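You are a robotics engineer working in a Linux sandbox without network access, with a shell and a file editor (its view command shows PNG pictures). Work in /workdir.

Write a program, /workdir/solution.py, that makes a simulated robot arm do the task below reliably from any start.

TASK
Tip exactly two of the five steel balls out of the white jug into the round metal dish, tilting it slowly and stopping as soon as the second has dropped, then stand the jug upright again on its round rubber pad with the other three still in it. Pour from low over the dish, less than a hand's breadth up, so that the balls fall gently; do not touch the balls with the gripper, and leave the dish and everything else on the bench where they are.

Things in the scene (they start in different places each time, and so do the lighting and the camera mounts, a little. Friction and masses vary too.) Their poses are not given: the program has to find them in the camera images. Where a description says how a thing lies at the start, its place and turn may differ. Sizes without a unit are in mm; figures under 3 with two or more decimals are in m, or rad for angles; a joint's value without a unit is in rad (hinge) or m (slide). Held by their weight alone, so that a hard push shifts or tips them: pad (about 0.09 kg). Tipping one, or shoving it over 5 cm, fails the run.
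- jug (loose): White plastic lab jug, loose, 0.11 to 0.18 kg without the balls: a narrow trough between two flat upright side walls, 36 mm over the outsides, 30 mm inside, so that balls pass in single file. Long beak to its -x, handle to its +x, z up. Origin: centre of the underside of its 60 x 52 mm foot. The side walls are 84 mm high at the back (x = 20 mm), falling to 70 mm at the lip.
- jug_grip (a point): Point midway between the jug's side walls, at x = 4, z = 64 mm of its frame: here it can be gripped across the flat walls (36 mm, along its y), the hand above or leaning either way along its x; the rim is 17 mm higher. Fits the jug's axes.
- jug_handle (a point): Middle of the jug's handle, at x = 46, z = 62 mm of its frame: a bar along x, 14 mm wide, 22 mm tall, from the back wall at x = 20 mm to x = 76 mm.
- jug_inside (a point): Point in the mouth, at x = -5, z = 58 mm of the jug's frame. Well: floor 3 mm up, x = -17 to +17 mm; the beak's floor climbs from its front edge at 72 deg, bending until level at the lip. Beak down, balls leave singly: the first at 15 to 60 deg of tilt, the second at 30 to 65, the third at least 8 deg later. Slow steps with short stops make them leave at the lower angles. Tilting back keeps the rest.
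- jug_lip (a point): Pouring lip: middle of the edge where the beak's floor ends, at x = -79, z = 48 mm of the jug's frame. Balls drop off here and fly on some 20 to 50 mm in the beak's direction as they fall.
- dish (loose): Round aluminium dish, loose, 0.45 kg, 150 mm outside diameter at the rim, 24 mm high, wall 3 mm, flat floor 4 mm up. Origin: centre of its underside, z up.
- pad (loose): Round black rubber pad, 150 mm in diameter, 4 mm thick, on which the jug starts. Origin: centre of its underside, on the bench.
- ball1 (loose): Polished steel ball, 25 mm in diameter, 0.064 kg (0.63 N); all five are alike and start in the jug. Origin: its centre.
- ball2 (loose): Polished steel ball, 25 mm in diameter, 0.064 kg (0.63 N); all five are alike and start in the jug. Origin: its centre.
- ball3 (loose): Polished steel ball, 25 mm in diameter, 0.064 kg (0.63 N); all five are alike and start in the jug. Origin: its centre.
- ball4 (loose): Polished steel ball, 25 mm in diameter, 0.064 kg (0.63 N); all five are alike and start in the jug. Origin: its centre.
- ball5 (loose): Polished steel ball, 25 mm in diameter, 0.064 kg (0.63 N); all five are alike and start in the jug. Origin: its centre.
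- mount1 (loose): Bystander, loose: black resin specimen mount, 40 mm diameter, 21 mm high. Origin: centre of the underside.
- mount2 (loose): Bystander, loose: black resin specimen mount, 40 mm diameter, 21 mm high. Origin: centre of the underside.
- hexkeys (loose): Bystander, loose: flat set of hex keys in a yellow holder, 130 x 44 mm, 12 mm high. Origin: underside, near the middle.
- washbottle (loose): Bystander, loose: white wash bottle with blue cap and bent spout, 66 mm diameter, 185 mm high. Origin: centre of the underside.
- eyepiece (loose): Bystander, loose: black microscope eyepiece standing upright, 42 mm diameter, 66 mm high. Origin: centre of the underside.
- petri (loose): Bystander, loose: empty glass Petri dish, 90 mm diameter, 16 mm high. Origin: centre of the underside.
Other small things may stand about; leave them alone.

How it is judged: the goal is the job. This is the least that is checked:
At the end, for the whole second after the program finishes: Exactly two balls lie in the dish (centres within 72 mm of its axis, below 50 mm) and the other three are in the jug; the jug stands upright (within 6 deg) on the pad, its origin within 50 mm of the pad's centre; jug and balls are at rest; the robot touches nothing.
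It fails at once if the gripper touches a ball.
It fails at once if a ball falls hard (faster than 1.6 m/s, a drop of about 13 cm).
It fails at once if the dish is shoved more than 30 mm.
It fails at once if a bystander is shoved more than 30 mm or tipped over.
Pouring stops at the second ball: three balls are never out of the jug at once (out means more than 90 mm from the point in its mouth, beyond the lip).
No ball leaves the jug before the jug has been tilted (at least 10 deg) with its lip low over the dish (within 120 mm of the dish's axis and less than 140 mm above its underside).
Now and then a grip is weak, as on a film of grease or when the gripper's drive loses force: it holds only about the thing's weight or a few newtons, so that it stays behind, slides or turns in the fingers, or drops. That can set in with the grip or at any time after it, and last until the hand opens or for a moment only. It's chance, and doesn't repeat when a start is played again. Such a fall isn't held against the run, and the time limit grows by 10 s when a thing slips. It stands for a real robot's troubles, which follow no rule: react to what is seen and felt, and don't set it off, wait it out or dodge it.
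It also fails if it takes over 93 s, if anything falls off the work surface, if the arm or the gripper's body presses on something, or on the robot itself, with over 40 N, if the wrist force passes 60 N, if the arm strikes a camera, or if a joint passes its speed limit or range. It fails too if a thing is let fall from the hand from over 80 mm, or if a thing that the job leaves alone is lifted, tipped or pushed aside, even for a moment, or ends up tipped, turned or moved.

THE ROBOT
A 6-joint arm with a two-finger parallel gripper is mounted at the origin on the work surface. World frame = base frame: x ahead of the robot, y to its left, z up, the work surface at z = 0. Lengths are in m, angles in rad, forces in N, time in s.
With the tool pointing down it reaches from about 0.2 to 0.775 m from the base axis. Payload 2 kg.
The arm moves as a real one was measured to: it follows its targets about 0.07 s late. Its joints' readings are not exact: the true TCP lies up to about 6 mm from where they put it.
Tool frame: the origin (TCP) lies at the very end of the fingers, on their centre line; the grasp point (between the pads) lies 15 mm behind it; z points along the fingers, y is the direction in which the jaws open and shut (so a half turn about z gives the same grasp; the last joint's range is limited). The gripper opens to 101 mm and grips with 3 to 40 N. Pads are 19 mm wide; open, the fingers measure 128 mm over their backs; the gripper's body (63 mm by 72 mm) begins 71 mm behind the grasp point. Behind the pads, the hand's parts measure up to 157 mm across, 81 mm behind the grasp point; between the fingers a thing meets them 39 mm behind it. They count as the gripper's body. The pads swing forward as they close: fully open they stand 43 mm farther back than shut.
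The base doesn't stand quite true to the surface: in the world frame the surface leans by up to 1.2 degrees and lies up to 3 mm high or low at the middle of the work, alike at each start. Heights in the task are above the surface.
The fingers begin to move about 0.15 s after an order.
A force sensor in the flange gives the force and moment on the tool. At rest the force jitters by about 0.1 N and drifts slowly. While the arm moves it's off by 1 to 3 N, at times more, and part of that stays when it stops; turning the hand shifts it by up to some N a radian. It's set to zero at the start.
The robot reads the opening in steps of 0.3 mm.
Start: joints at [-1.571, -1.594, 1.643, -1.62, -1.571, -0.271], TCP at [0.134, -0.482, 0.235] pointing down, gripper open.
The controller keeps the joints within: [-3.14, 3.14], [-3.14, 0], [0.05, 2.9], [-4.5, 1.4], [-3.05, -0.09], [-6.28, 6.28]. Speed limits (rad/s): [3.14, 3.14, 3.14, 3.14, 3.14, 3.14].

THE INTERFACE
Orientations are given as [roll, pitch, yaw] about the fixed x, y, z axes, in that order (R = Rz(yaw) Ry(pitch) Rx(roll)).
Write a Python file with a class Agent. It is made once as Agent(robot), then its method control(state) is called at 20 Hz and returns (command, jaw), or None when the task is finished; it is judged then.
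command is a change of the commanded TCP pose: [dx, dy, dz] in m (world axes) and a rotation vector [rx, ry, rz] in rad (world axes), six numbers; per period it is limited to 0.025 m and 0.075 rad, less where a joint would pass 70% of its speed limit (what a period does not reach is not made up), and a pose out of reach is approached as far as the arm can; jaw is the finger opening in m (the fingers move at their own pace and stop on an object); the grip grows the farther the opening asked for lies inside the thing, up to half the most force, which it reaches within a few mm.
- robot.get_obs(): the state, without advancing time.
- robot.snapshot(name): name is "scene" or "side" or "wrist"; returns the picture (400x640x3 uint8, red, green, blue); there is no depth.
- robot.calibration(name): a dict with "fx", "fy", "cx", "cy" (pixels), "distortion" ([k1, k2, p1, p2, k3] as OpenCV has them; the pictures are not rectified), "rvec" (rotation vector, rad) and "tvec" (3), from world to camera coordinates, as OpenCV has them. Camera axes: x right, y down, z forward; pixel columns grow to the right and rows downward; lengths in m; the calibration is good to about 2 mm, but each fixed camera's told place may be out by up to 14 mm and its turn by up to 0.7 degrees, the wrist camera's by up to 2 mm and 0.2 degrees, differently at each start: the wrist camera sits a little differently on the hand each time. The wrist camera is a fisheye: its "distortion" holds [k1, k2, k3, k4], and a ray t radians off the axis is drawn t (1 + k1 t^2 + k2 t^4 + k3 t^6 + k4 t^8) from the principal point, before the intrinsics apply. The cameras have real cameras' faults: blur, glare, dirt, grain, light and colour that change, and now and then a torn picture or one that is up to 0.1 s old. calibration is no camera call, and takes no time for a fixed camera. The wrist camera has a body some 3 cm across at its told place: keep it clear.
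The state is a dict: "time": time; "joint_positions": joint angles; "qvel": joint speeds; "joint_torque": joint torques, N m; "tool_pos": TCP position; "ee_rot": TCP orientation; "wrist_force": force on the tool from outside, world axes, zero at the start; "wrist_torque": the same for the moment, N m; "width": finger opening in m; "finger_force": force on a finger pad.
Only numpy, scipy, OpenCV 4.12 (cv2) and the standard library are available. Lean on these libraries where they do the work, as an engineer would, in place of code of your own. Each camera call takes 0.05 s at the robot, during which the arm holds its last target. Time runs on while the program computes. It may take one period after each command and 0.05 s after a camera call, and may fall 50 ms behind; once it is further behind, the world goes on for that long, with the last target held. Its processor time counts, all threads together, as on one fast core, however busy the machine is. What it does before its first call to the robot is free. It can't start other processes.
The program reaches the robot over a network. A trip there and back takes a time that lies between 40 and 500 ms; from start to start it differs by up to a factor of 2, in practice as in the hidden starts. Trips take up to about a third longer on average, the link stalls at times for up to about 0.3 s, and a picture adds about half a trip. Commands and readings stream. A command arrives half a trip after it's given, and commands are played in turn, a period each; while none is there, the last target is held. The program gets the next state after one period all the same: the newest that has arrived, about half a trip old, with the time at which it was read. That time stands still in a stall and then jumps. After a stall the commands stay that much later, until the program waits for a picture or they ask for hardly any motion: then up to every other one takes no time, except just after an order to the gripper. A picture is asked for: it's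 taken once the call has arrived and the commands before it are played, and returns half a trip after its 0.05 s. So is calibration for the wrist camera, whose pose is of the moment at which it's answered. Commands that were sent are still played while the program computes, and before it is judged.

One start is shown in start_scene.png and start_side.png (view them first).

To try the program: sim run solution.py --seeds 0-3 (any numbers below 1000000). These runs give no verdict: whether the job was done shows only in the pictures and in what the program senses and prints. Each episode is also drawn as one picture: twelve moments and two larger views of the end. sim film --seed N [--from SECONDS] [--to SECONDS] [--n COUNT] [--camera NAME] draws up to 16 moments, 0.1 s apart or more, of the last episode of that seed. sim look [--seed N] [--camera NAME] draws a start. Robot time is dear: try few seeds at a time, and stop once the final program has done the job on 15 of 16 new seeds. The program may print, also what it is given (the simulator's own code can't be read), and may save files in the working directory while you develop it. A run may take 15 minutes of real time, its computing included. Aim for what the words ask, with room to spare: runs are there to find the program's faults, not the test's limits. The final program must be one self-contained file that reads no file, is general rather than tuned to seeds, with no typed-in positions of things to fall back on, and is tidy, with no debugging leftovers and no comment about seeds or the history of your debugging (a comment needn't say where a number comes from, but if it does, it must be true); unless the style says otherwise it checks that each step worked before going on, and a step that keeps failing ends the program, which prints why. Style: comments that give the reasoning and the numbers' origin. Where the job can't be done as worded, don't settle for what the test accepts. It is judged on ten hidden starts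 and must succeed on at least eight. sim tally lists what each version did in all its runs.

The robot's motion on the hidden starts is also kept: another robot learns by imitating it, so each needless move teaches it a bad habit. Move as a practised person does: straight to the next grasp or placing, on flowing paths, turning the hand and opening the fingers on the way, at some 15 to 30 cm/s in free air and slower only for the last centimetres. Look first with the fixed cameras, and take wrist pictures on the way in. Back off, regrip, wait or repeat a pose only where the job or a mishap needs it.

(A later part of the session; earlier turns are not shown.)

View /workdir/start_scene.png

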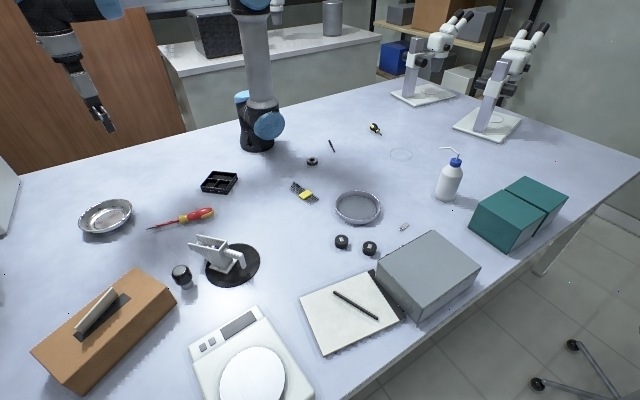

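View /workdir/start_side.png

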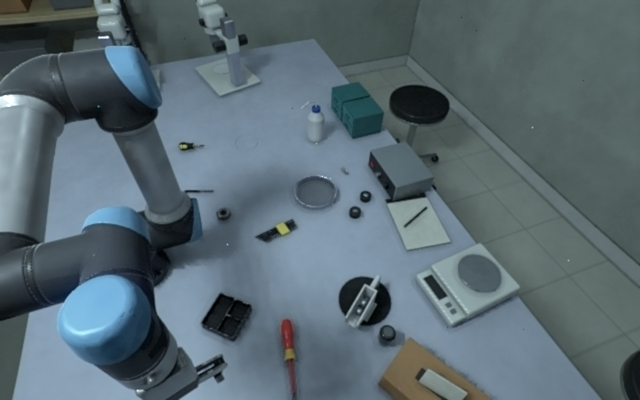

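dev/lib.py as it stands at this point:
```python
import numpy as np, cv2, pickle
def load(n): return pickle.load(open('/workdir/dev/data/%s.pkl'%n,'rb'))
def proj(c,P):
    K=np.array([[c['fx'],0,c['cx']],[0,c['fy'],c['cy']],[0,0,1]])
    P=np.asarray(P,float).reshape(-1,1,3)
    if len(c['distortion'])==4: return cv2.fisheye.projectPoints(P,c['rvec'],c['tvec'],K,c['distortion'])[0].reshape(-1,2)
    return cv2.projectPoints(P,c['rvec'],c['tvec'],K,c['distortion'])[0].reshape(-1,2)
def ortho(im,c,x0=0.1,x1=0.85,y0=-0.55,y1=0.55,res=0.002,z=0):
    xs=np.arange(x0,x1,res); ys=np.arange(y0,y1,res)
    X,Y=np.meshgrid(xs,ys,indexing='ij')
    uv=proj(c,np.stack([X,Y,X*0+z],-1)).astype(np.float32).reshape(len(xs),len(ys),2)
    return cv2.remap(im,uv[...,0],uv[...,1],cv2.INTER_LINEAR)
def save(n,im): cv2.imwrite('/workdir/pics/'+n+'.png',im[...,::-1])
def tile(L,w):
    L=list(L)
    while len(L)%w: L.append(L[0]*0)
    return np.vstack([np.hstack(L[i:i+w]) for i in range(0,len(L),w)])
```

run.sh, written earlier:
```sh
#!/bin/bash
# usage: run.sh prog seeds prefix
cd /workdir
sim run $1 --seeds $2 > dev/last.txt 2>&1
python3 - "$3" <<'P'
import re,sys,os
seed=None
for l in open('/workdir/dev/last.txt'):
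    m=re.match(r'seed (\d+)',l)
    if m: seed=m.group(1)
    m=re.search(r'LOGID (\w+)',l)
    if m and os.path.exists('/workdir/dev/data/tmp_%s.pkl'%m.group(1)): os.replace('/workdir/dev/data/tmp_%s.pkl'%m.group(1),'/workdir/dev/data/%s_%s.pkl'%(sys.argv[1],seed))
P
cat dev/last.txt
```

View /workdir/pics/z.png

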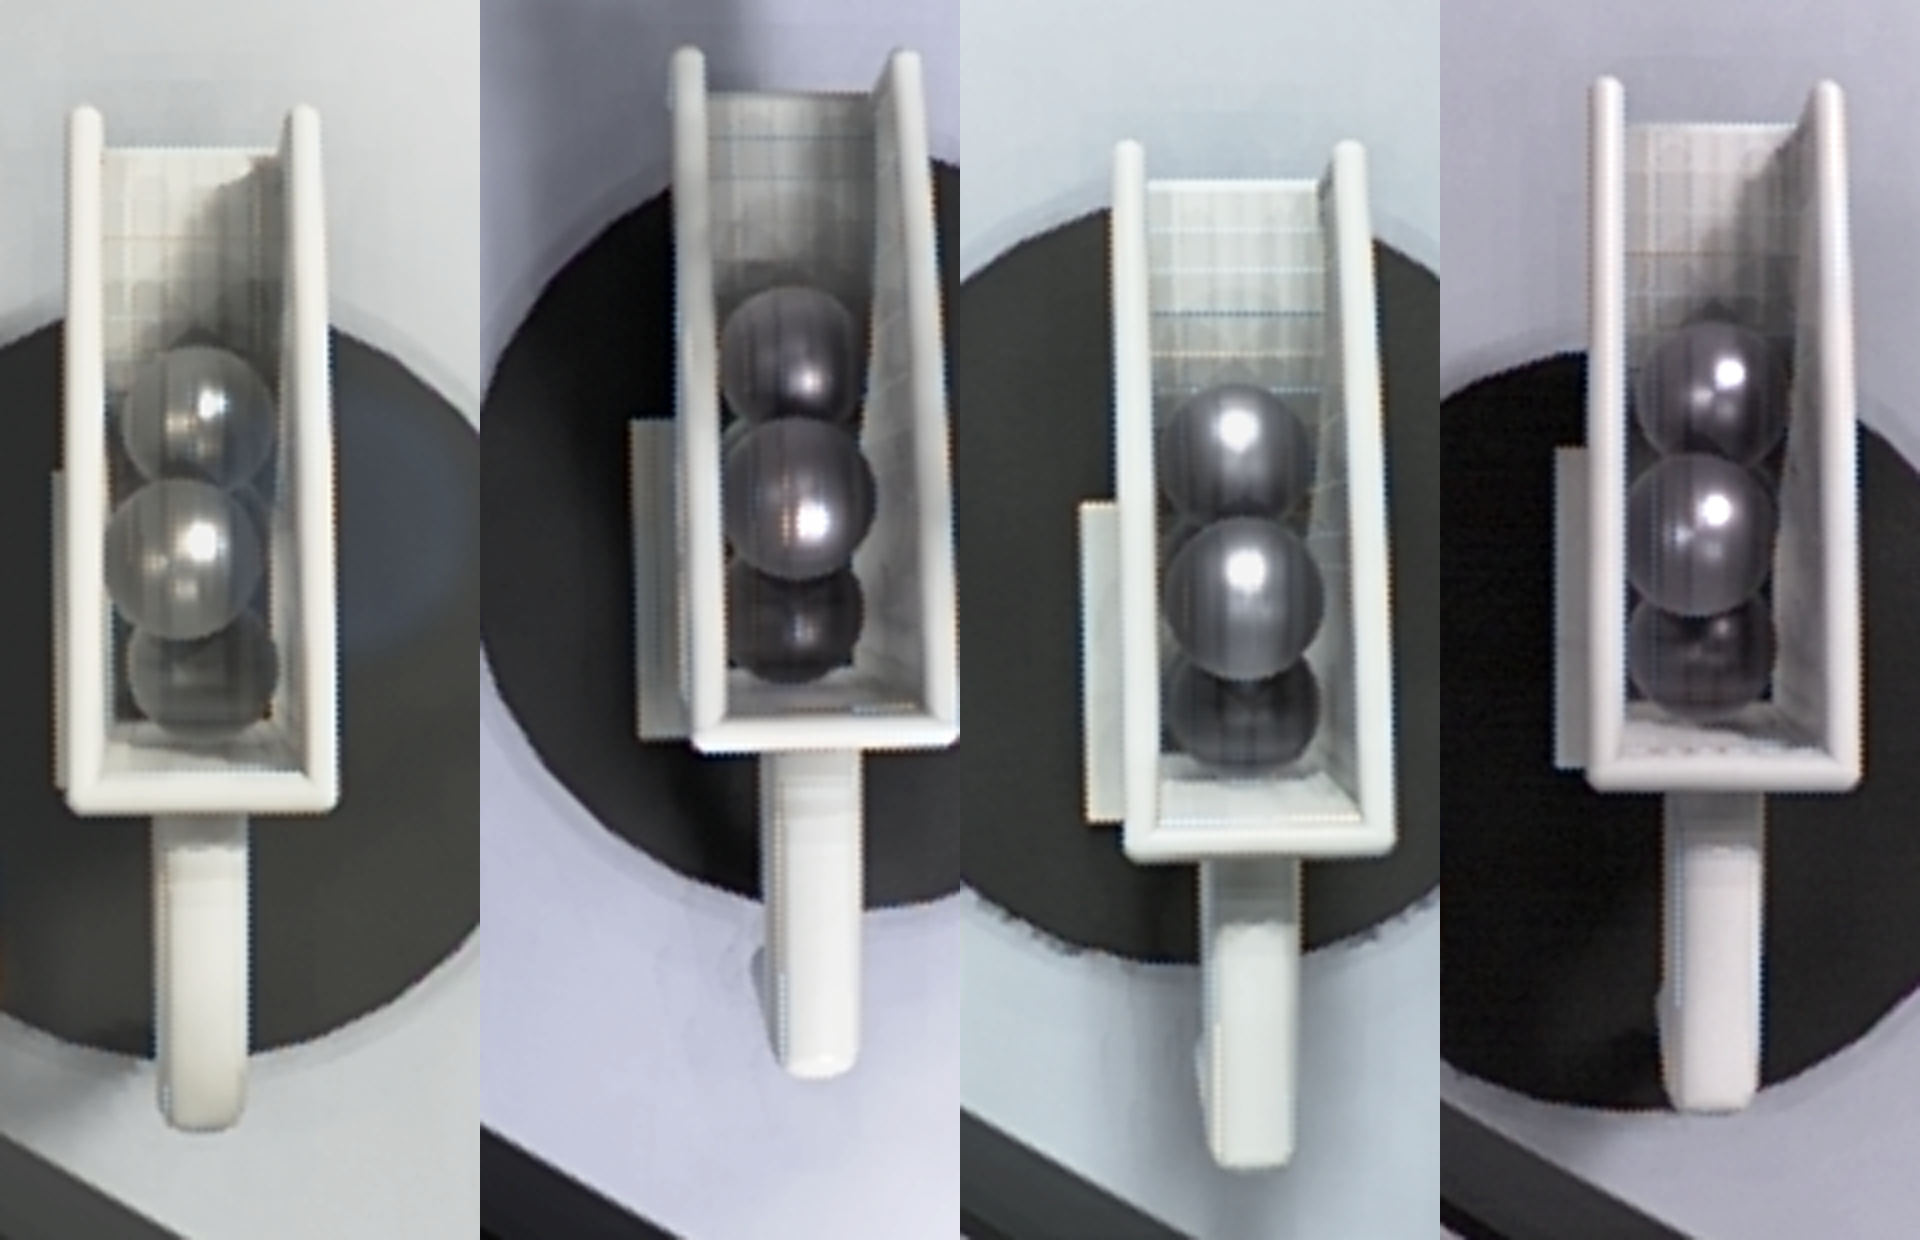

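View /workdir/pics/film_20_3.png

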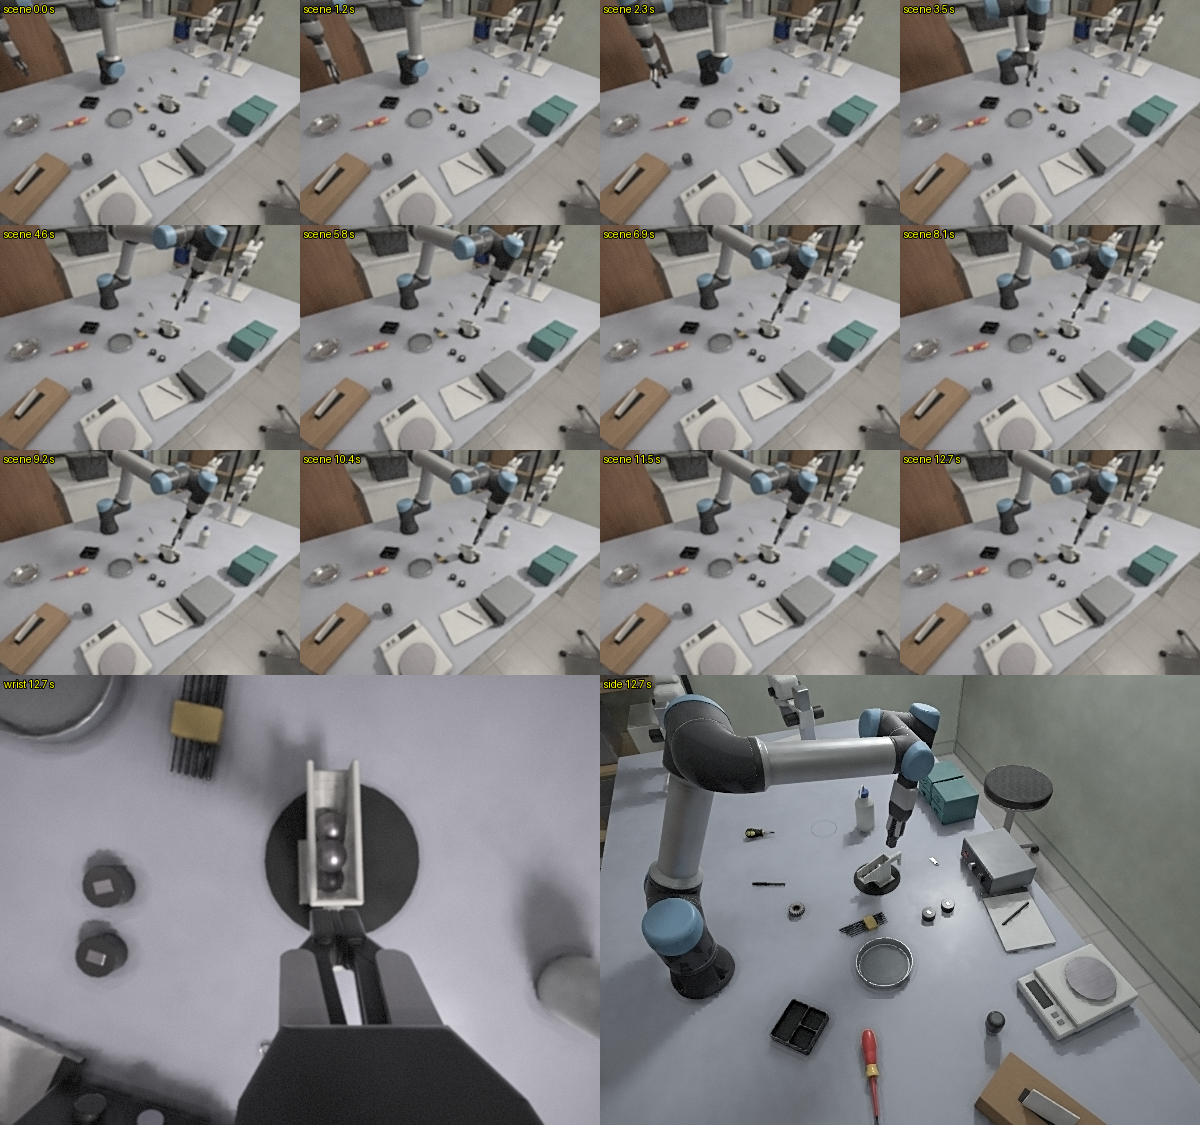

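```bash
cd /workdir/dev; cat > vis2.py <<'E'

def jug_edges():
    rows = []
    def line(a, b, out, n):
        rows.extend(np.r_[p, out] for p in np.linspace(a, b, n) / 1000)
    for s in (-1, 1):
        for y, out in ((18.6, 1), (14.4, -1)):
            line((-76, s * y, rim_z(-76)), (12, s * y, rim_z(12)), (0, s * out, 0), 16)
        line((26, s * 7, 69), (70, s * 7, 69), (0, s, 0), 8)
        line((-81, s * 16, 70), (-81, s * 17, 70), (-1, 0, 0), 3)
        line((20.6, s * 9, 84), (20.6, s * 16, 84), (1, 0, 0), 4)
    line((16.4, -12, 84), (16.4, 12, 84), (-1, 0, 0), 6)
    line((76, -3, 69), (76, 3, 69), (1, 0, 0), 4)
    rows = np.array(rows)
    return rows[:, :3], rows[:, 3:]
EDGE_AT, EDGE_OUT = jug_edges()
ANGLES = np.linspace(0, 2 * np.pi, 72, endpoint=False)
CIRCLE = np.c_[np.cos(ANGLES), np.sin(ANGLES), 0 * ANGLES]

def fit_edges(view, model, start, spread, reaches=(8, 4, 2.5)):
    x = start = np.asarray(start, float)
    for reach in reaches:
        points, darker = model(x)
        uv = view.project(points)
        normal = view.project(points + 0.001 * darker) - uv
        normal /= np.linalg.norm(normal, axis=1, keepdims=True)
        steps = np.arange(-reach - 1, reach + 1.01, 0.25)
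        profile = view.sample(uv[:, None] + steps[:, None] * normal[:, None])
        fall = np.exp(profile[:, :-8]) - np.exp(profile[:, 8:])
        best = (fall * (1 - 0.5 * (steps[4:-4] / reach) ** 2)).argmax(1)
        rows = np.arange(len(uv))
        weight = np.clip((profile[rows, best] - profile[rows, best + 8]) / 0.1, 0, 1)
        found = uv + steps[4:-4][best, None] * normal
        def misfit(x):
            return ((view.project(model(x)[0]) - found) * normal).sum(1)
        x = least_squares(lambda x: np.r_[weight * misfit(x), (x - start) / spread * 0.3], x, x_scale=spread,
                          loss="cauchy", f_scale=reach / 4, max_nfev=8).x
    return x, (weight > 0.4) & (np.abs(misfit(x)) < 1.5)

def best_of(view, points, darker, gap):
    step = view.sample(view.project(points - gap * darker)) - view.sample(view.project(points + gap * darker))
    return np.tanh(step / 0.15).mean(-1)

def search(view, points, darker, radius, cell, gap):
    offsets = np.stack(np.meshgrid(*[np.arange(-radius, radius + 1e-6, cell)] * 2, [0.0]), -1).reshape(-1, 3)
    uv = view.project(points)
    jac = np.stack([(view.project(points + d) - view.project(points - d)) / 0.02 for d in np.eye(3) * 0.01])
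    across = view.project(points + gap * darker) - uv
    moved = uv + np.tensordot(offsets, jac, 1)
    def grab(uv):
        return cv2.remap(view.log, uv.astype(np.float32), None, cv2.INTER_LINEAR, borderMode=cv2.BORDER_REPLICATE)
    score = np.tanh((grab(moved - across) - grab(moved + across)) / 0.15).mean(1)
    return score.max(), offsets[score.argmax()]

def fine_jug(view, pad, jug, yaw):
    _, shift = search(view, pad + R_DISC * CIRCLE, CIRCLE, 0.04, 0.002, 0.003)
    pad, ok_pad = fit_edges(view, lambda x: (x + R_DISC * CIRCLE, CIRCLE), pad + shift, [0.01] * 3)
    jug = np.append(jug[:2] + shift[:2], pad[2])
    tries = []
    for a in yaw + np.radians(np.arange(-18, 19, 3)):
        R = rot("z", a)
        tries.append((*search(view, jug + EDGE_AT @ R.T, EDGE_OUT @ R.T, 0.021, 0.0015, 0.002), a))
    score, shift, yaw = max(tries, key=lambda t: t[0])
    def model(x):
        R = rot("z", x[3])
        return x[:3] + EDGE_AT @ R.T, EDGE_OUT @ R.T
    x, ok = fit_edges(view, model, np.append(jug + shift, yaw), [0.01, 0.01, 0.01, 0.1], (4, 2.5))
    return pad, x, ok, ok_pad, score
E
cat vis.py vis2.py > visall.py; cat > t4.py <<'E'
from lib import *
from visall import *
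import time
np.set_printoptions(precision=4,suppress=True,linewidth=200)
L=[]
for s in (2,3,4,5):
  d=load('hover_%d'%s); jug,yaw,p,q=d['jug']
  for k in (2,3,4):
    v=View(*d['pics'][k][2:4]);t=time.process_time()
    pad,x,ok,okp,sc=fine_jug(v,np.append(p.mean(0),.004),jug,yaw)
    print(s,pad,x,x[:3]-jug,np.degrees(x[3]-yaw).round(1),ok.mean().round(2),okp.mean().round(2),round(sc,2),round(time.process_time()-t,3))
  im=v.image[20:330,280:400].astype(float); im=(im/np.percentile(im,99)*240).clip(0,255).astype(np.uint8)
  im=cv2.resize(im,None,fx=4,fy=4,interpolation=cv2.INTER_CUBIC)
  for uv,o in zip(v.project(x[:3]+EDGE_AT@rot('z',x[3]).T),ok):
    cv2.circle(im,tuple(((uv-[280,20]+.5)*4).astype(int)),3,(0,255,0) if o else (255,0,0),-1)
  L.append(im)
save('z',tile(L,4))
E
python3 t4.py
```

View /workdir/pics/z.png

```text
2 [0.5847 0.1829 0.0084] [0.57   0.1682 0.0185 5.4257] [0.0195 0.0072 0.0145] 0.9 0.38 0.14 0.29 0.044
2 [0.6012 0.1576 0.0112] [0.5682 0.1713 0.006  5.4217] [0.0177 0.0103 0.002 ] 0.6 0.38 0.19 0.26 0.032
2 [ 0.5966  0.1259 -0.0037] [0.5654 0.1248 0.0068 5.4314] [ 0.0149 -0.0362  0.0028] 1.2 0.44 0.24 0.43 0.033
3 [0.5071 0.2021 0.0048] [0.5312 0.1946 0.0073 0.3701] [-0.0183  0.0351  0.0033] 1.2 0.38 0.18 0.36 0.029
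3 [0.5047 0.2009 0.0115] [0.5312 0.1945 0.0078 0.3722] [-0.0183  0.035   0.0038] 1.3 0.37 0.17 0.35 0.029
3 [0.51   0.2032 0.0108] [0.5305 0.1944 0.0064 0.3738] [-0.019   0.0349  0.0024] 1.4 0.36 0.21 0.31 0.029
4 [ 0.5532 -0.234  -0.0067] [ 0.5888 -0.2218 -0.0116  0.0362] [ 0.0048 -0.0318 -0.0156] 2.1 0.37 0.21 0.26 0.032
4 [ 0.5675 -0.2367  0.0243] [ 0.6052 -0.2222  0.0275  0.0255] [ 0.0212 -0.0322  0.0235] 1.5 0.35 0.18 0.35 0.03
4 [ 0.5644 -0.2332  0.0096] [ 0.5921 -0.222  -0.0006  0.0313] [ 0.0081 -0.032  -0.0046] 1.8 0.42 0.14 0.35 0.031
5 [ 0.4925 -0.2506  0.0091] [ 0.5071 -0.2045  0.0013  5.6642] [-0.0099  0.0055 -0.0027] -0.5 0.75 0.22 0.47 0.03
5 [ 0.5705 -0.2021 -0.0009] [ 0.5336 -0.1825  0.0004  5.6703] [ 0.0166  0.0275 -0.0036] -0.1 0.37 0.17 0.35 0.03
5 [ 0.5686 -0.2281 -0.0088] [ 0.5273 -0.2186  0.0033  5.6659] [ 0.0103 -0.0086 -0.0007] -0.4 0.72 0.29 0.68 0.029
```

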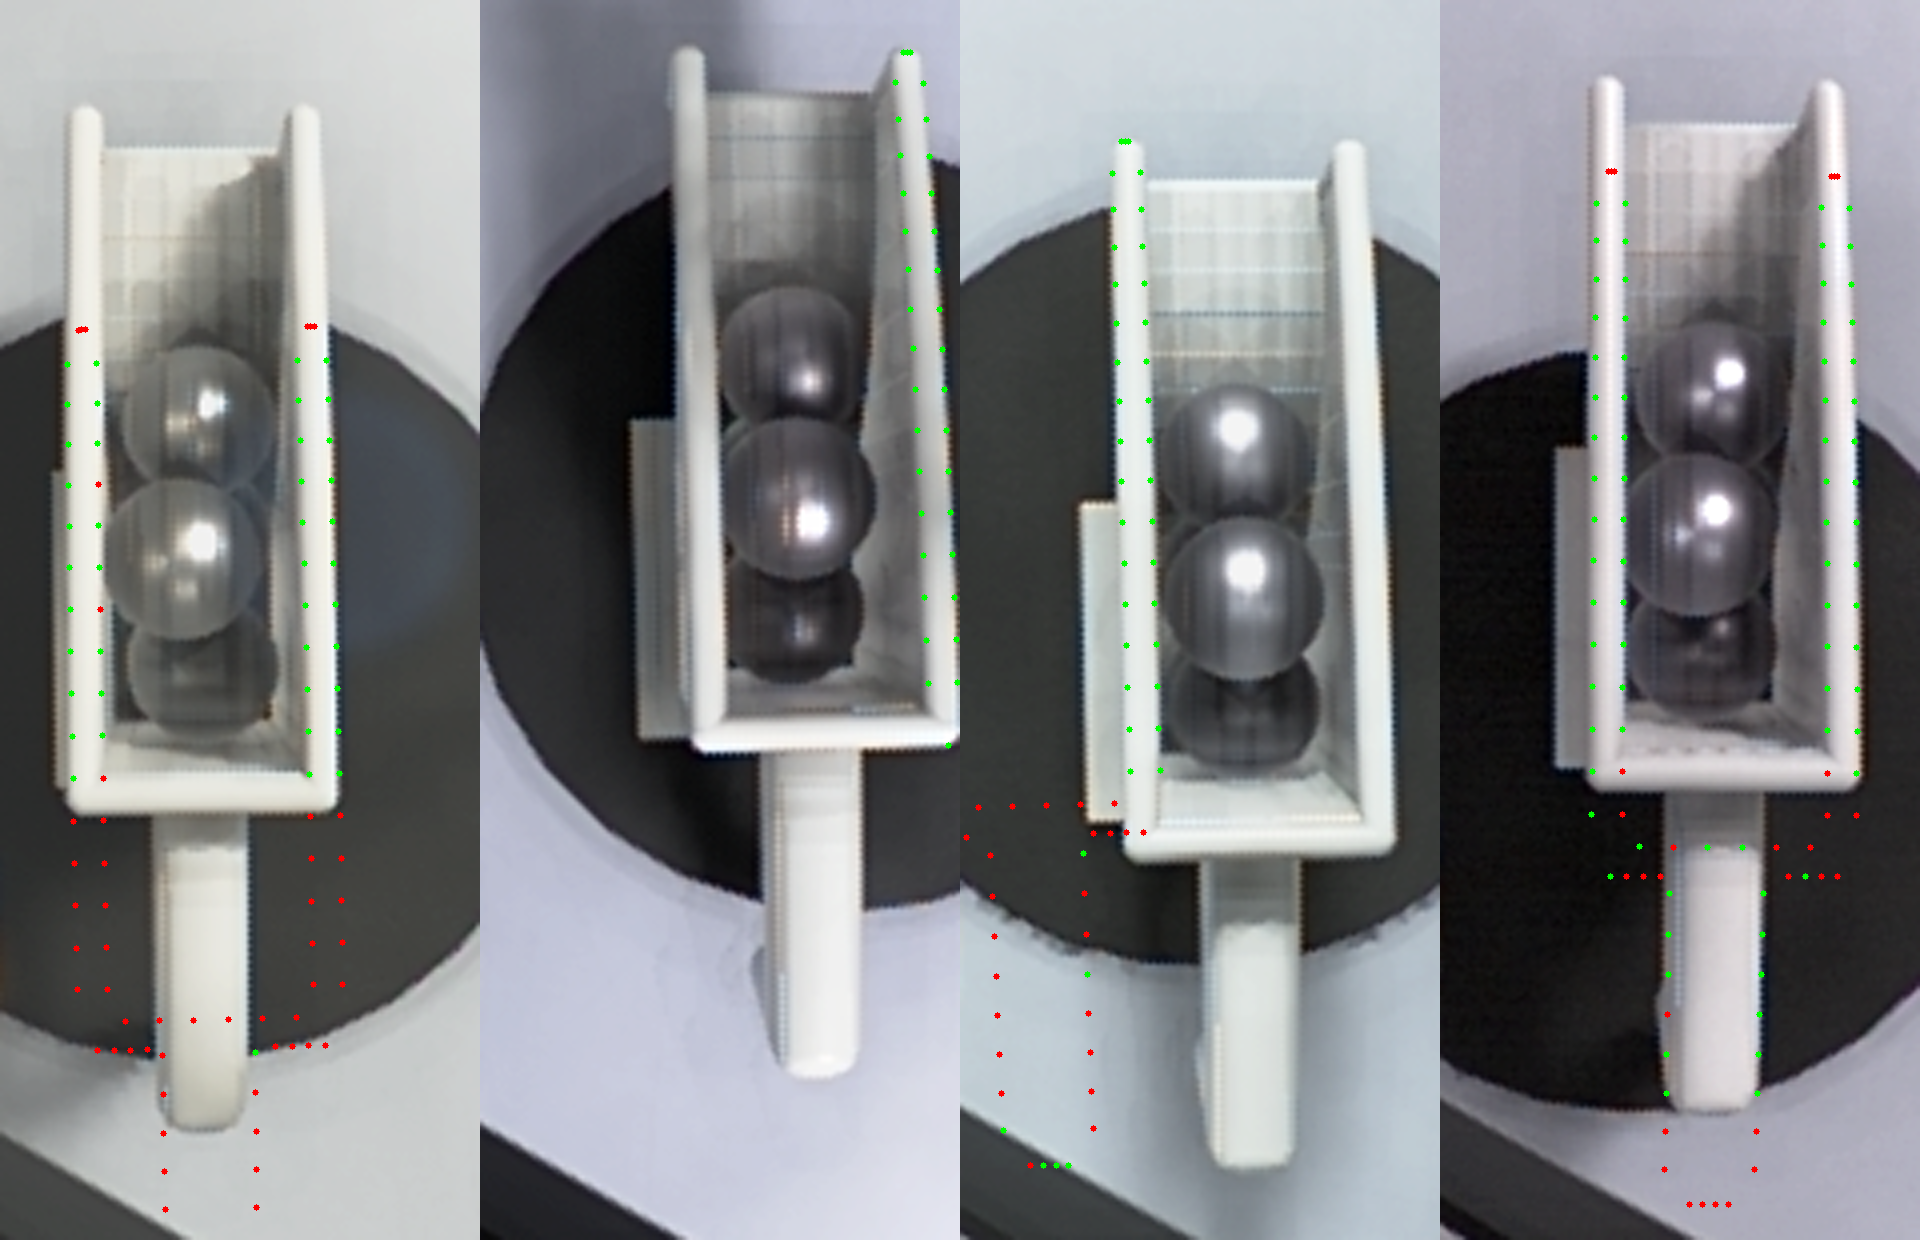

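```bash
cd /workdir/dev; sed -i 's/R_DISC \* CIRCLE, CIRCLE/R_DISC * CIRCLE, -CIRCLE/g' vis2.py; cat vis.py vis2.py > visall.py; python3 t4.py
```

View /workdir/pics/z.png

```text
2 [ 0.5497  0.1419 -0.0059] [0.5428 0.1508 0.0022 5.4189] [-0.0077 -0.0102 -0.0018] 0.5 0.94 0.9 0.86 0.04
2 [ 0.5497  0.1418 -0.0054] [0.543  0.1505 0.002  5.4179] [-0.0075 -0.0105 -0.002 ] 0.4 0.88 0.89 0.9 0.028
2 [ 0.5497  0.1417 -0.005 ] [ 0.5418  0.1517 -0.0018  5.4162] [-0.0087 -0.0093 -0.0058] 0.3 0.88 0.82 0.83 0.029
3 [ 0.5263  0.1745 -0.0048] [0.5428 0.1641 0.0062 0.3729] [-0.0067  0.0046  0.0022] 1.4 0.94 0.88 0.83 0.028
3 [ 0.5264  0.1744 -0.0044] [0.543  0.1639 0.0069 0.3725] [-0.0065  0.0044  0.0029] 1.3 0.91 0.85 0.82 0.027
3 [ 0.5264  0.1745 -0.0039] [0.5427 0.1641 0.0048 0.3721] [-0.0068  0.0046  0.0008] 1.3 0.92 0.85 0.85 0.031
4 [ 0.5783 -0.192  -0.0034] [ 0.5915 -0.1895  0.0007  0.0185] [ 0.0075  0.0005 -0.0033] 1.1 0.92 0.86 0.86 0.029
4 [ 0.5783 -0.192  -0.0031] [ 0.5915 -0.1895  0.0007  0.02  ] [ 0.0075  0.0005 -0.0033] 1.1 0.92 0.86 0.88 0.027
4 [ 0.5784 -0.1919 -0.0027] [ 0.5928 -0.1896  0.0044  0.0184] [0.0088 0.0004 0.0004] 1.1 0.89 0.86 0.88 0.028
5 [ 0.5301 -0.2334 -0.0031] [ 0.516  -0.2107  0.0041  5.6674] [-0.001  -0.0007  0.0001] -0.3 0.98 0.9 0.94 0.029
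5 [ 0.53   -0.2335 -0.0027] [ 0.5157 -0.2105  0.003   5.6684] [-0.0013 -0.0005 -0.001 ] -0.2 0.99 0.83 0.97 0.027
5 [ 0.5301 -0.2335 -0.0023] [ 0.5158 -0.2107  0.0046  5.6685] [-0.0012 -0.0007  0.0006] -0.2 0.88 0.79 0.94 0.028
```

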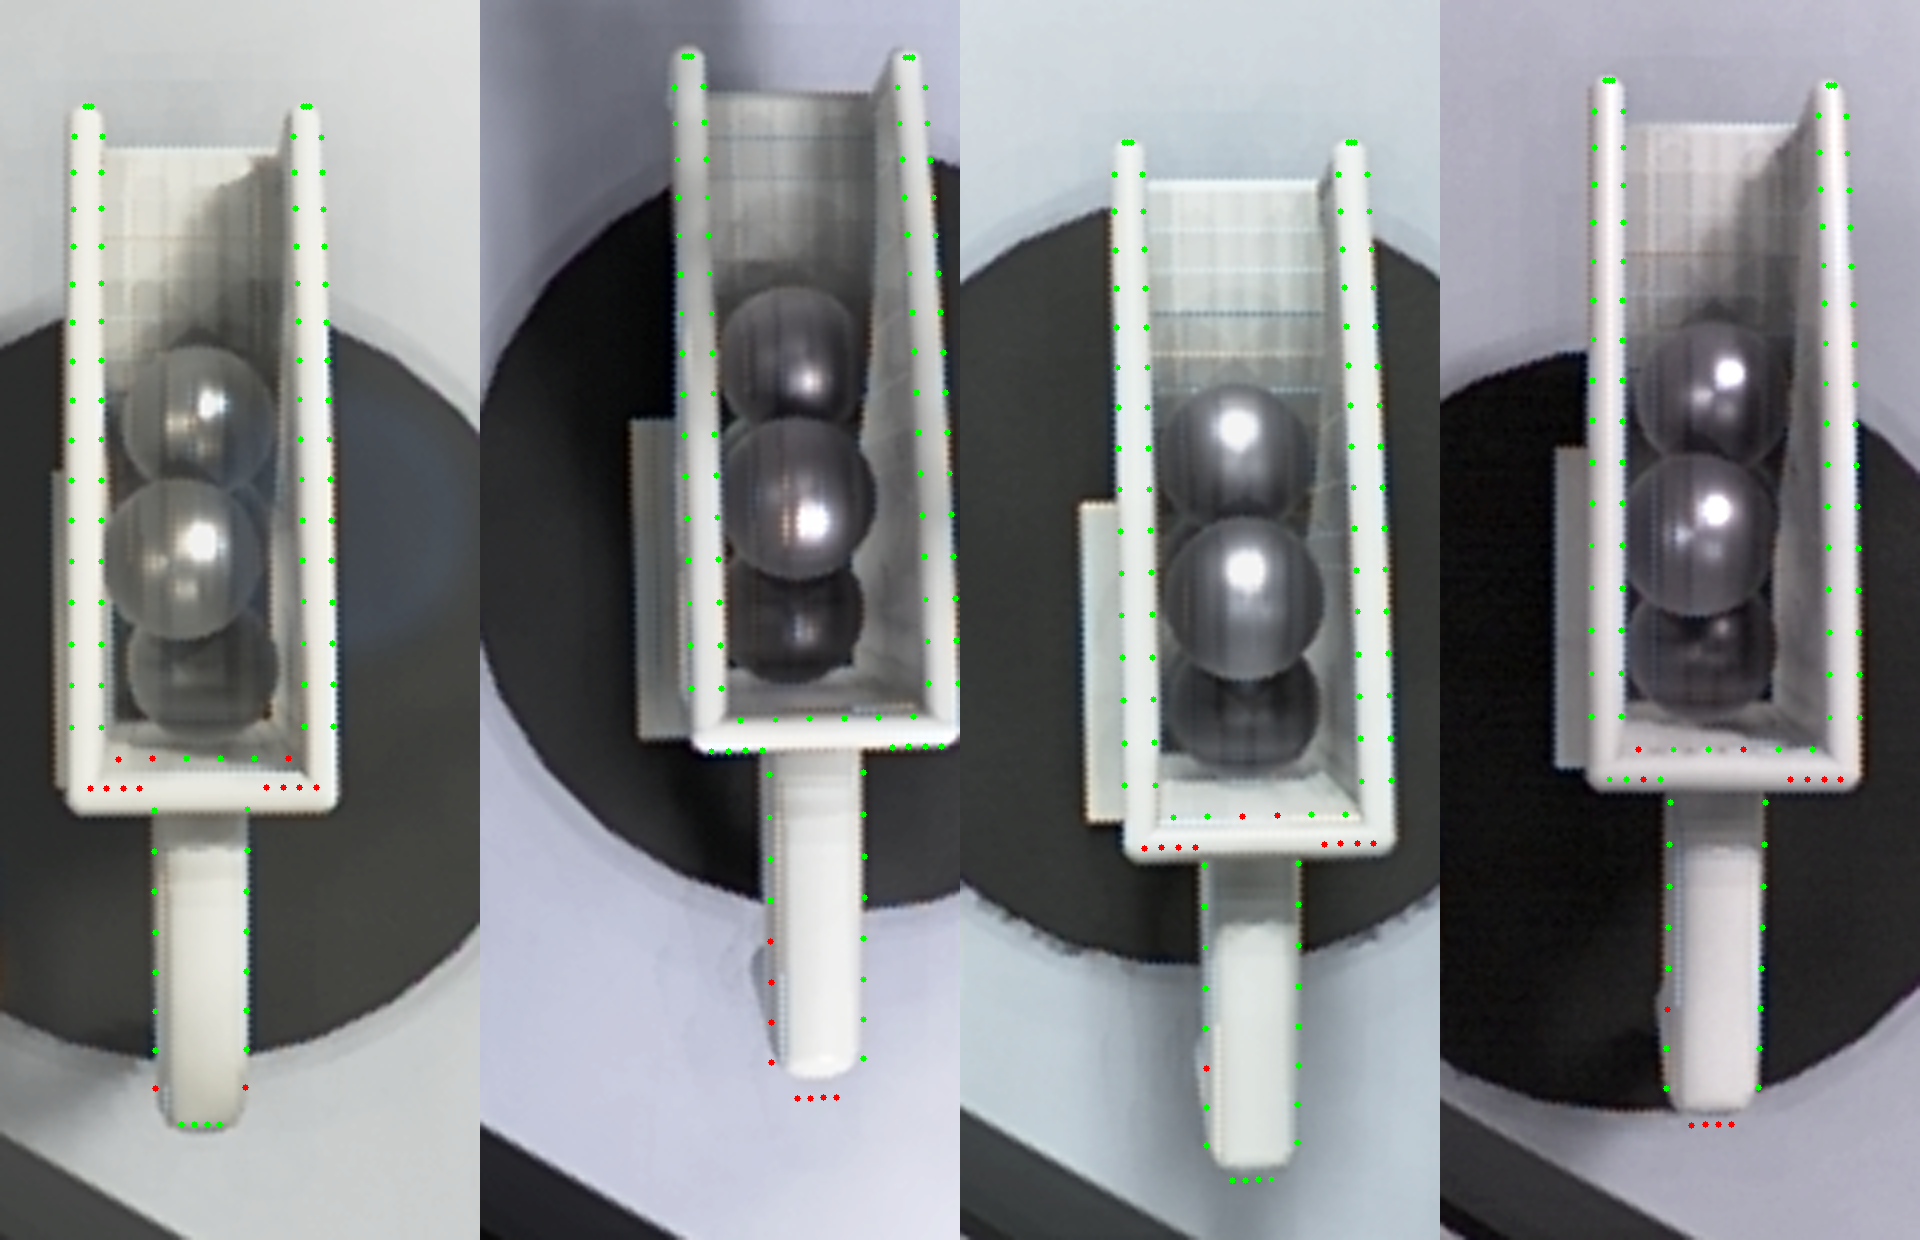

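```bash
cd /workdir/dev; cat > t5.py <<'E'
from lib import *
from visall import *
np.set_printoptions(precision=4,suppress=True,linewidth=200)
def edges(m):
    yo,yi,hw,tip,bo,bi,he,rp,lip=m
    rows = []
    def line(a, b, out, n):
        rows.extend(np.r_[p, out] for p in np.linspace(a, b, n) / 1000)
    for s in (-1, 1):
        for y, out in ((yo, 1), (yi, -1)):
            line((-76, s * y, rim_z(-76)), (12, s * y, rim_z(12)), (0, s * out, 0), 16)
        line((30, s * hw, 69), (68, s * hw, 69), (0, s, 0), 8)
        line((tip, s * 16, 70), (tip, s * 17, 70), (-1, 0, 0), 3)
        line((bo, s * 9, 84), (bo, s * 16, 84), (1, 0, 0), 4)
    line((bi, -12, 84), (bi, 12, 84), (-1, 0, 0), 6)
    line((he, -3, 69), (he, 3, 69), (1, 0, 0), 4)
    line((lip, -10, 48), (lip, 10, 48), (-1, 0, 0), 6)
    rows = np.array(rows)
    return rows[:, :3], rows[:, 3:]
m=np.array([18.8,14.3,7,-81,22,17.6,76,74.5,-79]);X=[];VV=[]
for s in (2,3,4,5):
  d=load('hover_%d'%s); jug,yaw,p,q=d['jug']
  V=[View(*d['pics'][k][2:4]) for k in (2,3,4)];VV.append(V)
  pad,x,*_=fine_jug(V[0],np.append(p.mean(0),.004),jug,yaw); x[2]=0
  X.append(np.r_[x,pad[:2]])
z=np.r_[m,np.ravel(X)]
def mod(z,i):
    m=z[:9];x=z[9+6*i:15+6*i];a,o=edges(m);R=rot('z',x[3])
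    return np.r_[x[:3]+a@R.T,[x[4],x[5],x[2]]+m[7]/1000*CIRCLE],np.r_[o@R.T,-CIRCLE]
for reach in (6,4,3,2):
  O=[]
  for i,V in enumerate(VV):
    P,D=mod(z,i)
    for view in V:
        uv = view.project(P);normal = view.project(P + 0.001 * D) - uv
        normal /= np.linalg.norm(normal, axis=1, keepdims=True)
        steps = np.arange(-reach - 1, reach + 1.01, 0.25)
        profile = view.sample(uv[:, None] + steps[:, None] * normal[:, None])
        fall = np.exp(profile[:, :-8]) - np.exp(profile[:, 8:])
        best = fall.argmax(1);rows = np.arange(len(uv))
        weight = np.clip((profile[rows, best] - profile[rows, best + 8]) / 0.1, 0, 1)
        O.append((i,view,uv + steps[4:-4][best, None] * normal,normal,weight))
  f=lambda z:np.concatenate([w*((v.project(mod(z,i)[0])-fo)*n).sum(1) for i,v,fo,n,w in O])
  r=least_squares(f,z,loss='cauchy',f_scale=.5,x_scale='jac',max_nfev=15);z=r.x
  print(z[:9],np.median(abs(r.fun)))
print(z[9:].reshape(-1,6))
E
python3 t5.py
```

```text
[ 18.8  14.3   7.  -81.   22.   17.6  76.   74.5 -79. ] 0.5000000000000215
[ 18.8  14.3   7.  -81.   22.   17.6  76.   74.5 -79. ] 0.5000000000000164
[ 18.8  14.3   7.  -81.   22.   17.6  76.   74.5 -79. ] 0.5000000000000131
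[ 18.7962  14.204    7.084  -84.0522  20.1217  14.4233  72.5175  73.9539 -82.7341] 0.2517624948794075
[[ 0.5442  0.1491 -0.0003  5.4187  0.5495  0.1419]
 [ 0.5444  0.1654  0.0007  0.378   0.5268  0.174 ]
 [ 0.5945 -0.1894  0.0018  0.0223  0.5784 -0.1922]
 [ 0.5178 -0.2119  0.0021  5.6678  0.5298 -0.2333]]
```

```bash
cd /workdir/dev; python3 - <<'E'
s=open('vis2.py').read()
a=s.index('    for s in (-1, 1):');b=s.index('    rows = np.array(rows)')
s=s[:a]+'''    for s in (-1, 1):
        for y, out in ((18.8, 1), (14.2, -1)):
            line((-76, s * y, rim_z(-76)), (12, s * y, rim_z(12)), (0, s * out, 0), 16)
        line((30, s * 7, 69), (68, s * 7, 69), (0, s, 0), 8)
        line((-81.4, s * 16, 70), (-81.4, s * 17, 70), (-1, 0, 0), 3)
        line((22.6, s * 9, 84), (22.6, s * 16, 84), (1, 0, 0), 4)
    line((17.3, -12, 84), (17.3, 12, 84), (-1, 0, 0), 4)
    line((75.2, -3, 69), (75.2, 3, 69), (1, 0, 0), 4)
    line((-80, -10, 48), (-80, 10, 48), (-1, 0, 0), 4)
'''+s[b:]
s=s.replace('R_DISC * CIRCLE','0.074 * CIRCLE')
open('vis2.py','w').write(s)
E
cat vis.py vis2.py > visall.py; python3 t4.py
cat > p2.py <<'E'
    def run(s):
        s.p=s.st['tool_pos'].copy(); s.R=Rotation.from_euler('xyz',s.st['ee_rot']).as_matrix()
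        V=[s.pic(n,'start') for n in ('scene','side')]
        p,ps=common_peak([pad_score(v) for v in V]); q,qs=common_peak([dish_score(v) for v in V],p.mean(0))
        off,yaw,tot=rough_jug(V,p)
        jug=np.append(p.mean(0)+off,.004)
        s.log['jug']=(jug,yaw,p,q)
        LEAN=.35
        R=hand_frame(yaw,-LEAN); g=jug+rot('z',yaw)@[.004,0,.064]
        s.jaw=0.07
        yield from s.go(s.p+[0.15,0.1,0],rot('z',-0.8)@s.R,1.)
        yield from s.go(g-R[:,2]*0.08,R,2.6)
        yield from s.hold(.25)
        v=s.pic('wrist','hover')
        pad,x,ok,okp,sc=fine_jug(v,np.append(p.mean(0),.004),jug,yaw); print(pad,x,ok.mean())
        jug=np.append(x[:2],(x[2]+pad[2])/2);yaw=x[3]
        R=hand_frame(yaw,-LEAN); g=jug+rot('z',yaw)@[.004,0,.064]
        yield from s.go(g+R[:,2]*0.015,R,1.)
        s.jaw=0.02
        yield from s.hold(1.2)
        s.pic('wrist','grip')
        RJ=rot('z',yaw); hp=RJ.T@(s.p-jug); hR=RJ.T@s.R
        s.log['hand']=(hp,hR)
        yield from s.go(s.p+[0,0,.045],R,.8)
        yield from s.hold(.5)
        s.pic('wrist','lift')
        dish=np.append(q.mean(0),0)
        def pose(t):
            RJ=rot('z',yaw)@rot('y',-t)
            lip=dish+rot('z',yaw)@[.025,0,0]+[0,0,max(.05,.04+.048*np.cos(t)-.049*np.sin(t))]
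            o=lip-RJ@[-.079,0,.048]
            return o+RJ@hp,RJ@hR
        yield from s.go(*pose(0),2.2)
        s.pic('wrist','t0')
        yield from s.go(*pose(.17),.8)
        yield from s.hold(.5)
        s.log['tilt']=[]
        t=.17;i=0
        while t<np.radians(72):
            t+=np.radians(3.5)*DT;i+=1
            s.log['tilt'].append((len(s.log['st']),t))
            yield s.step(*pose(t))
            if PICS and i%10==0: s.pic('wrist',round(np.degrees(t)),False)
        yield from s.hold(.5)
        for n in ('wrist','scene','side'): s.pic(n,'end')
        yield from s.go(*pose(0),2.)
        yield from s.hold(.5)
        s.pic('wrist','back')
E
(echo PICS=0; cat visall.py mot.py p2.py) > probe2.py;  (echo PICS=1; cat visall.py mot.py p2.py) > probe3.py; ./run.sh dev/probe2.py 5 pourA;  ./run.sh dev/probe3.py 5-6 pourB
cat > plot.py <<'E'
from lib import *
import sys
def plot(series,t,W=1800,H=170,marks=()):
    out=[]
    for name,y in series:
        im=np.full((H,W,3),255,np.uint8);y=np.asarray(y,float);lo,hi=np.nanmin(y),np.nanmax(y);hi=max(hi,lo+1e-6)
        X=lambda t_:((np.asarray(t_)-t[0])/(t[-1]-t[0])*(W-60)+55)
        for k in range(int(t[0])+1,int(t[-1])+1):
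            cv2.line(im,(int(X(k)),0),(int(X(k)),H),(225,225,225)); cv2.putText(im,str(k),(int(X(k)),H-2),0,.35,(90,90,90))
        for m in marks: cv2.line(im,(int(X(m)),0),(int(X(m)),H),(255,120,120))
        cv2.polylines(im,[np.c_[X(t),(hi-y)/(hi-lo)*(H-20)+8].astype(np.int32)],False,(0,0,200),1,cv2.LINE_AA)
        cv2.putText(im,'%.3f'%hi,(0,12),0,.4,(0,0,0));cv2.putText(im,'%.3f'%lo,(0,H-12),0,.4,(0,0,0));cv2.putText(im,name,(0,H//2),0,.5,(200,0,0));im[-1]=0
        out.append(im)
    return np.vstack(out)
if __name__=='__main__':
    from scipy.spatial.transform import Rotation as Ro
    d=load(sys.argv[1]);S=d['st'];a,b=map(float,sys.argv[2:4]);S=[x for x in S if a<=x['time']<=b]
    t=np.array([x['time'] for x in S]);F=np.array([x['wrist_force'] for x in S]);T=np.array([x['wrist_torque'] for x in S])
    R=Ro.from_euler('xyz',[x['ee_rot'] for x in S]).as_matrix()
    Tt=np.einsum('nij,ni->nj',R,T)
    save('plot',plot([('pitch',np.degrees(np.arcsin(-R[:,2,0]))),('z',[x['tool_pos'][2] for x in S]),('Fx',F[:,0]),('Fy',F[:,1]),('Fz',F[:,2]),('Ty',Tt[:,1]),('ff',[x['finger_force'] for x in S]),('w',[x['width'] for x in S])],t))
E
python3 plot.py pourA_5 5 99
```

View /workdir/pics/plot.png

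```text
2 [ 0.5497  0.1418 -0.0006] [ 0.5423  0.1516 -0.0011  5.4192] [-0.0082 -0.0094 -0.0051] 0.5 1.0 0.9 0.91 0.041
2 [ 0.5495  0.1418 -0.0006] [0.5425 0.1511 0.0003 5.419 ] [-0.008  -0.0099 -0.0037] 0.5 0.99 0.89 0.91 0.03
2 [ 0.5494  0.1419 -0.0007] [ 0.5423  0.1511 -0.0001  5.4173] [-0.0082 -0.0099 -0.0041] 0.4 0.98 0.82 0.89 0.031
3 [0.5269 0.1741 0.0004] [0.5412 0.1638 0.0025 0.3733] [-0.0083  0.0043 -0.0015] 1.4 0.98 0.88 0.87 0.029
3 [0.5268 0.174  0.0004] [0.542  0.164  0.0034 0.3753] [-0.0075  0.0045 -0.0006] 1.5 0.97 0.85 0.86 0.029
3 [0.5267 0.174  0.0004] [0.5411 0.1641 0.0014 0.3755] [-0.0084  0.0046 -0.0026] 1.5 0.96 0.85 0.87 0.029
4 [ 0.5786 -0.1922  0.0018] [ 0.5919 -0.1895  0.0022  0.0189] [ 0.0079  0.0005 -0.0018] 1.1 0.99 0.86 0.88 0.03
4 [ 0.5784 -0.1922  0.0017] [ 0.5923 -0.1895  0.0025  0.02  ] [ 0.0083  0.0005 -0.0015] 1.1 0.96 0.86 0.9 0.027
4 [ 0.5783 -0.1921  0.0016] [ 0.5924 -0.1895  0.0022  0.0195] [ 0.0084  0.0005 -0.0018] 1.1 0.98 0.86 0.93 0.028
5 [ 0.5299 -0.2333  0.0022] [ 0.5152 -0.21    0.0025  5.6673] [-0.0018 -0.     -0.0015] -0.3 1.0 0.9 0.98 0.029
5 [ 0.5297 -0.2334  0.0021] [ 0.5156 -0.2105  0.0037  5.6682] [-0.0014 -0.0005 -0.0003] -0.2 1.0 0.83 0.98 0.029
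5 [ 0.5297 -0.2334  0.002 ] [ 0.5154 -0.2103  0.0028  5.6677] [-0.0016 -0.0003 -0.0012] -0.3 0.95 0.81 0.98 0.028
seed 5: ran (34.96 s, 0.33 s of it while the program computed)
  peaks (forces smoothed over 0.04 s; joint_speed as a share of its limit): {'wrist_N': 5.29, 'joint_speed': 0.55}
  printed:
    [ 0.52992394 -0.23332614  0.00218829] [ 5.15176056e-01 -2.09988920e-01  2.53967550e-03  5.66682664e+00] 0.9811320754716981
    LOGID 50139fa7
seed 5 drawn, picture: /workdir/pics/film_21_5.png
1 run
seed 5: ran (39.85 s, 0.42 s of it while the program computed)
  peaks (forces smoothed over 0.04 s; joint_speed as a share of its limit): {'wrist_N': 5.3, 'joint_speed': 0.55}
  printed:
    [ 0.52991461 -0.23332775  0.0022122 ] [ 5.15162458e-01 -2.09963928e-01  2.34567044e-03  5.66661271e+00] 0.9905660377358491
    LOGID 43dffc0a
seed 6: ran (39.91 s, 0.37 s of it while the program computed)
  peaks (forces smoothed over 0.04 s; joint_speed as a share of its limit): {'wrist_N': 5.24, 'joint_speed': 0.55}
  printed:
    [0.593605   0.07309489 0.00232553] [0.59399815 0.05691656 0.00188057 0.19484308] 0.9905660377358491
    LOGID 3bfeea2c
seed 5 drawn, picture: /workdir/pics/film_23_5.png
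seed 6 drawn, picture: /workdir/pics/film_23_6.png
2 run
```

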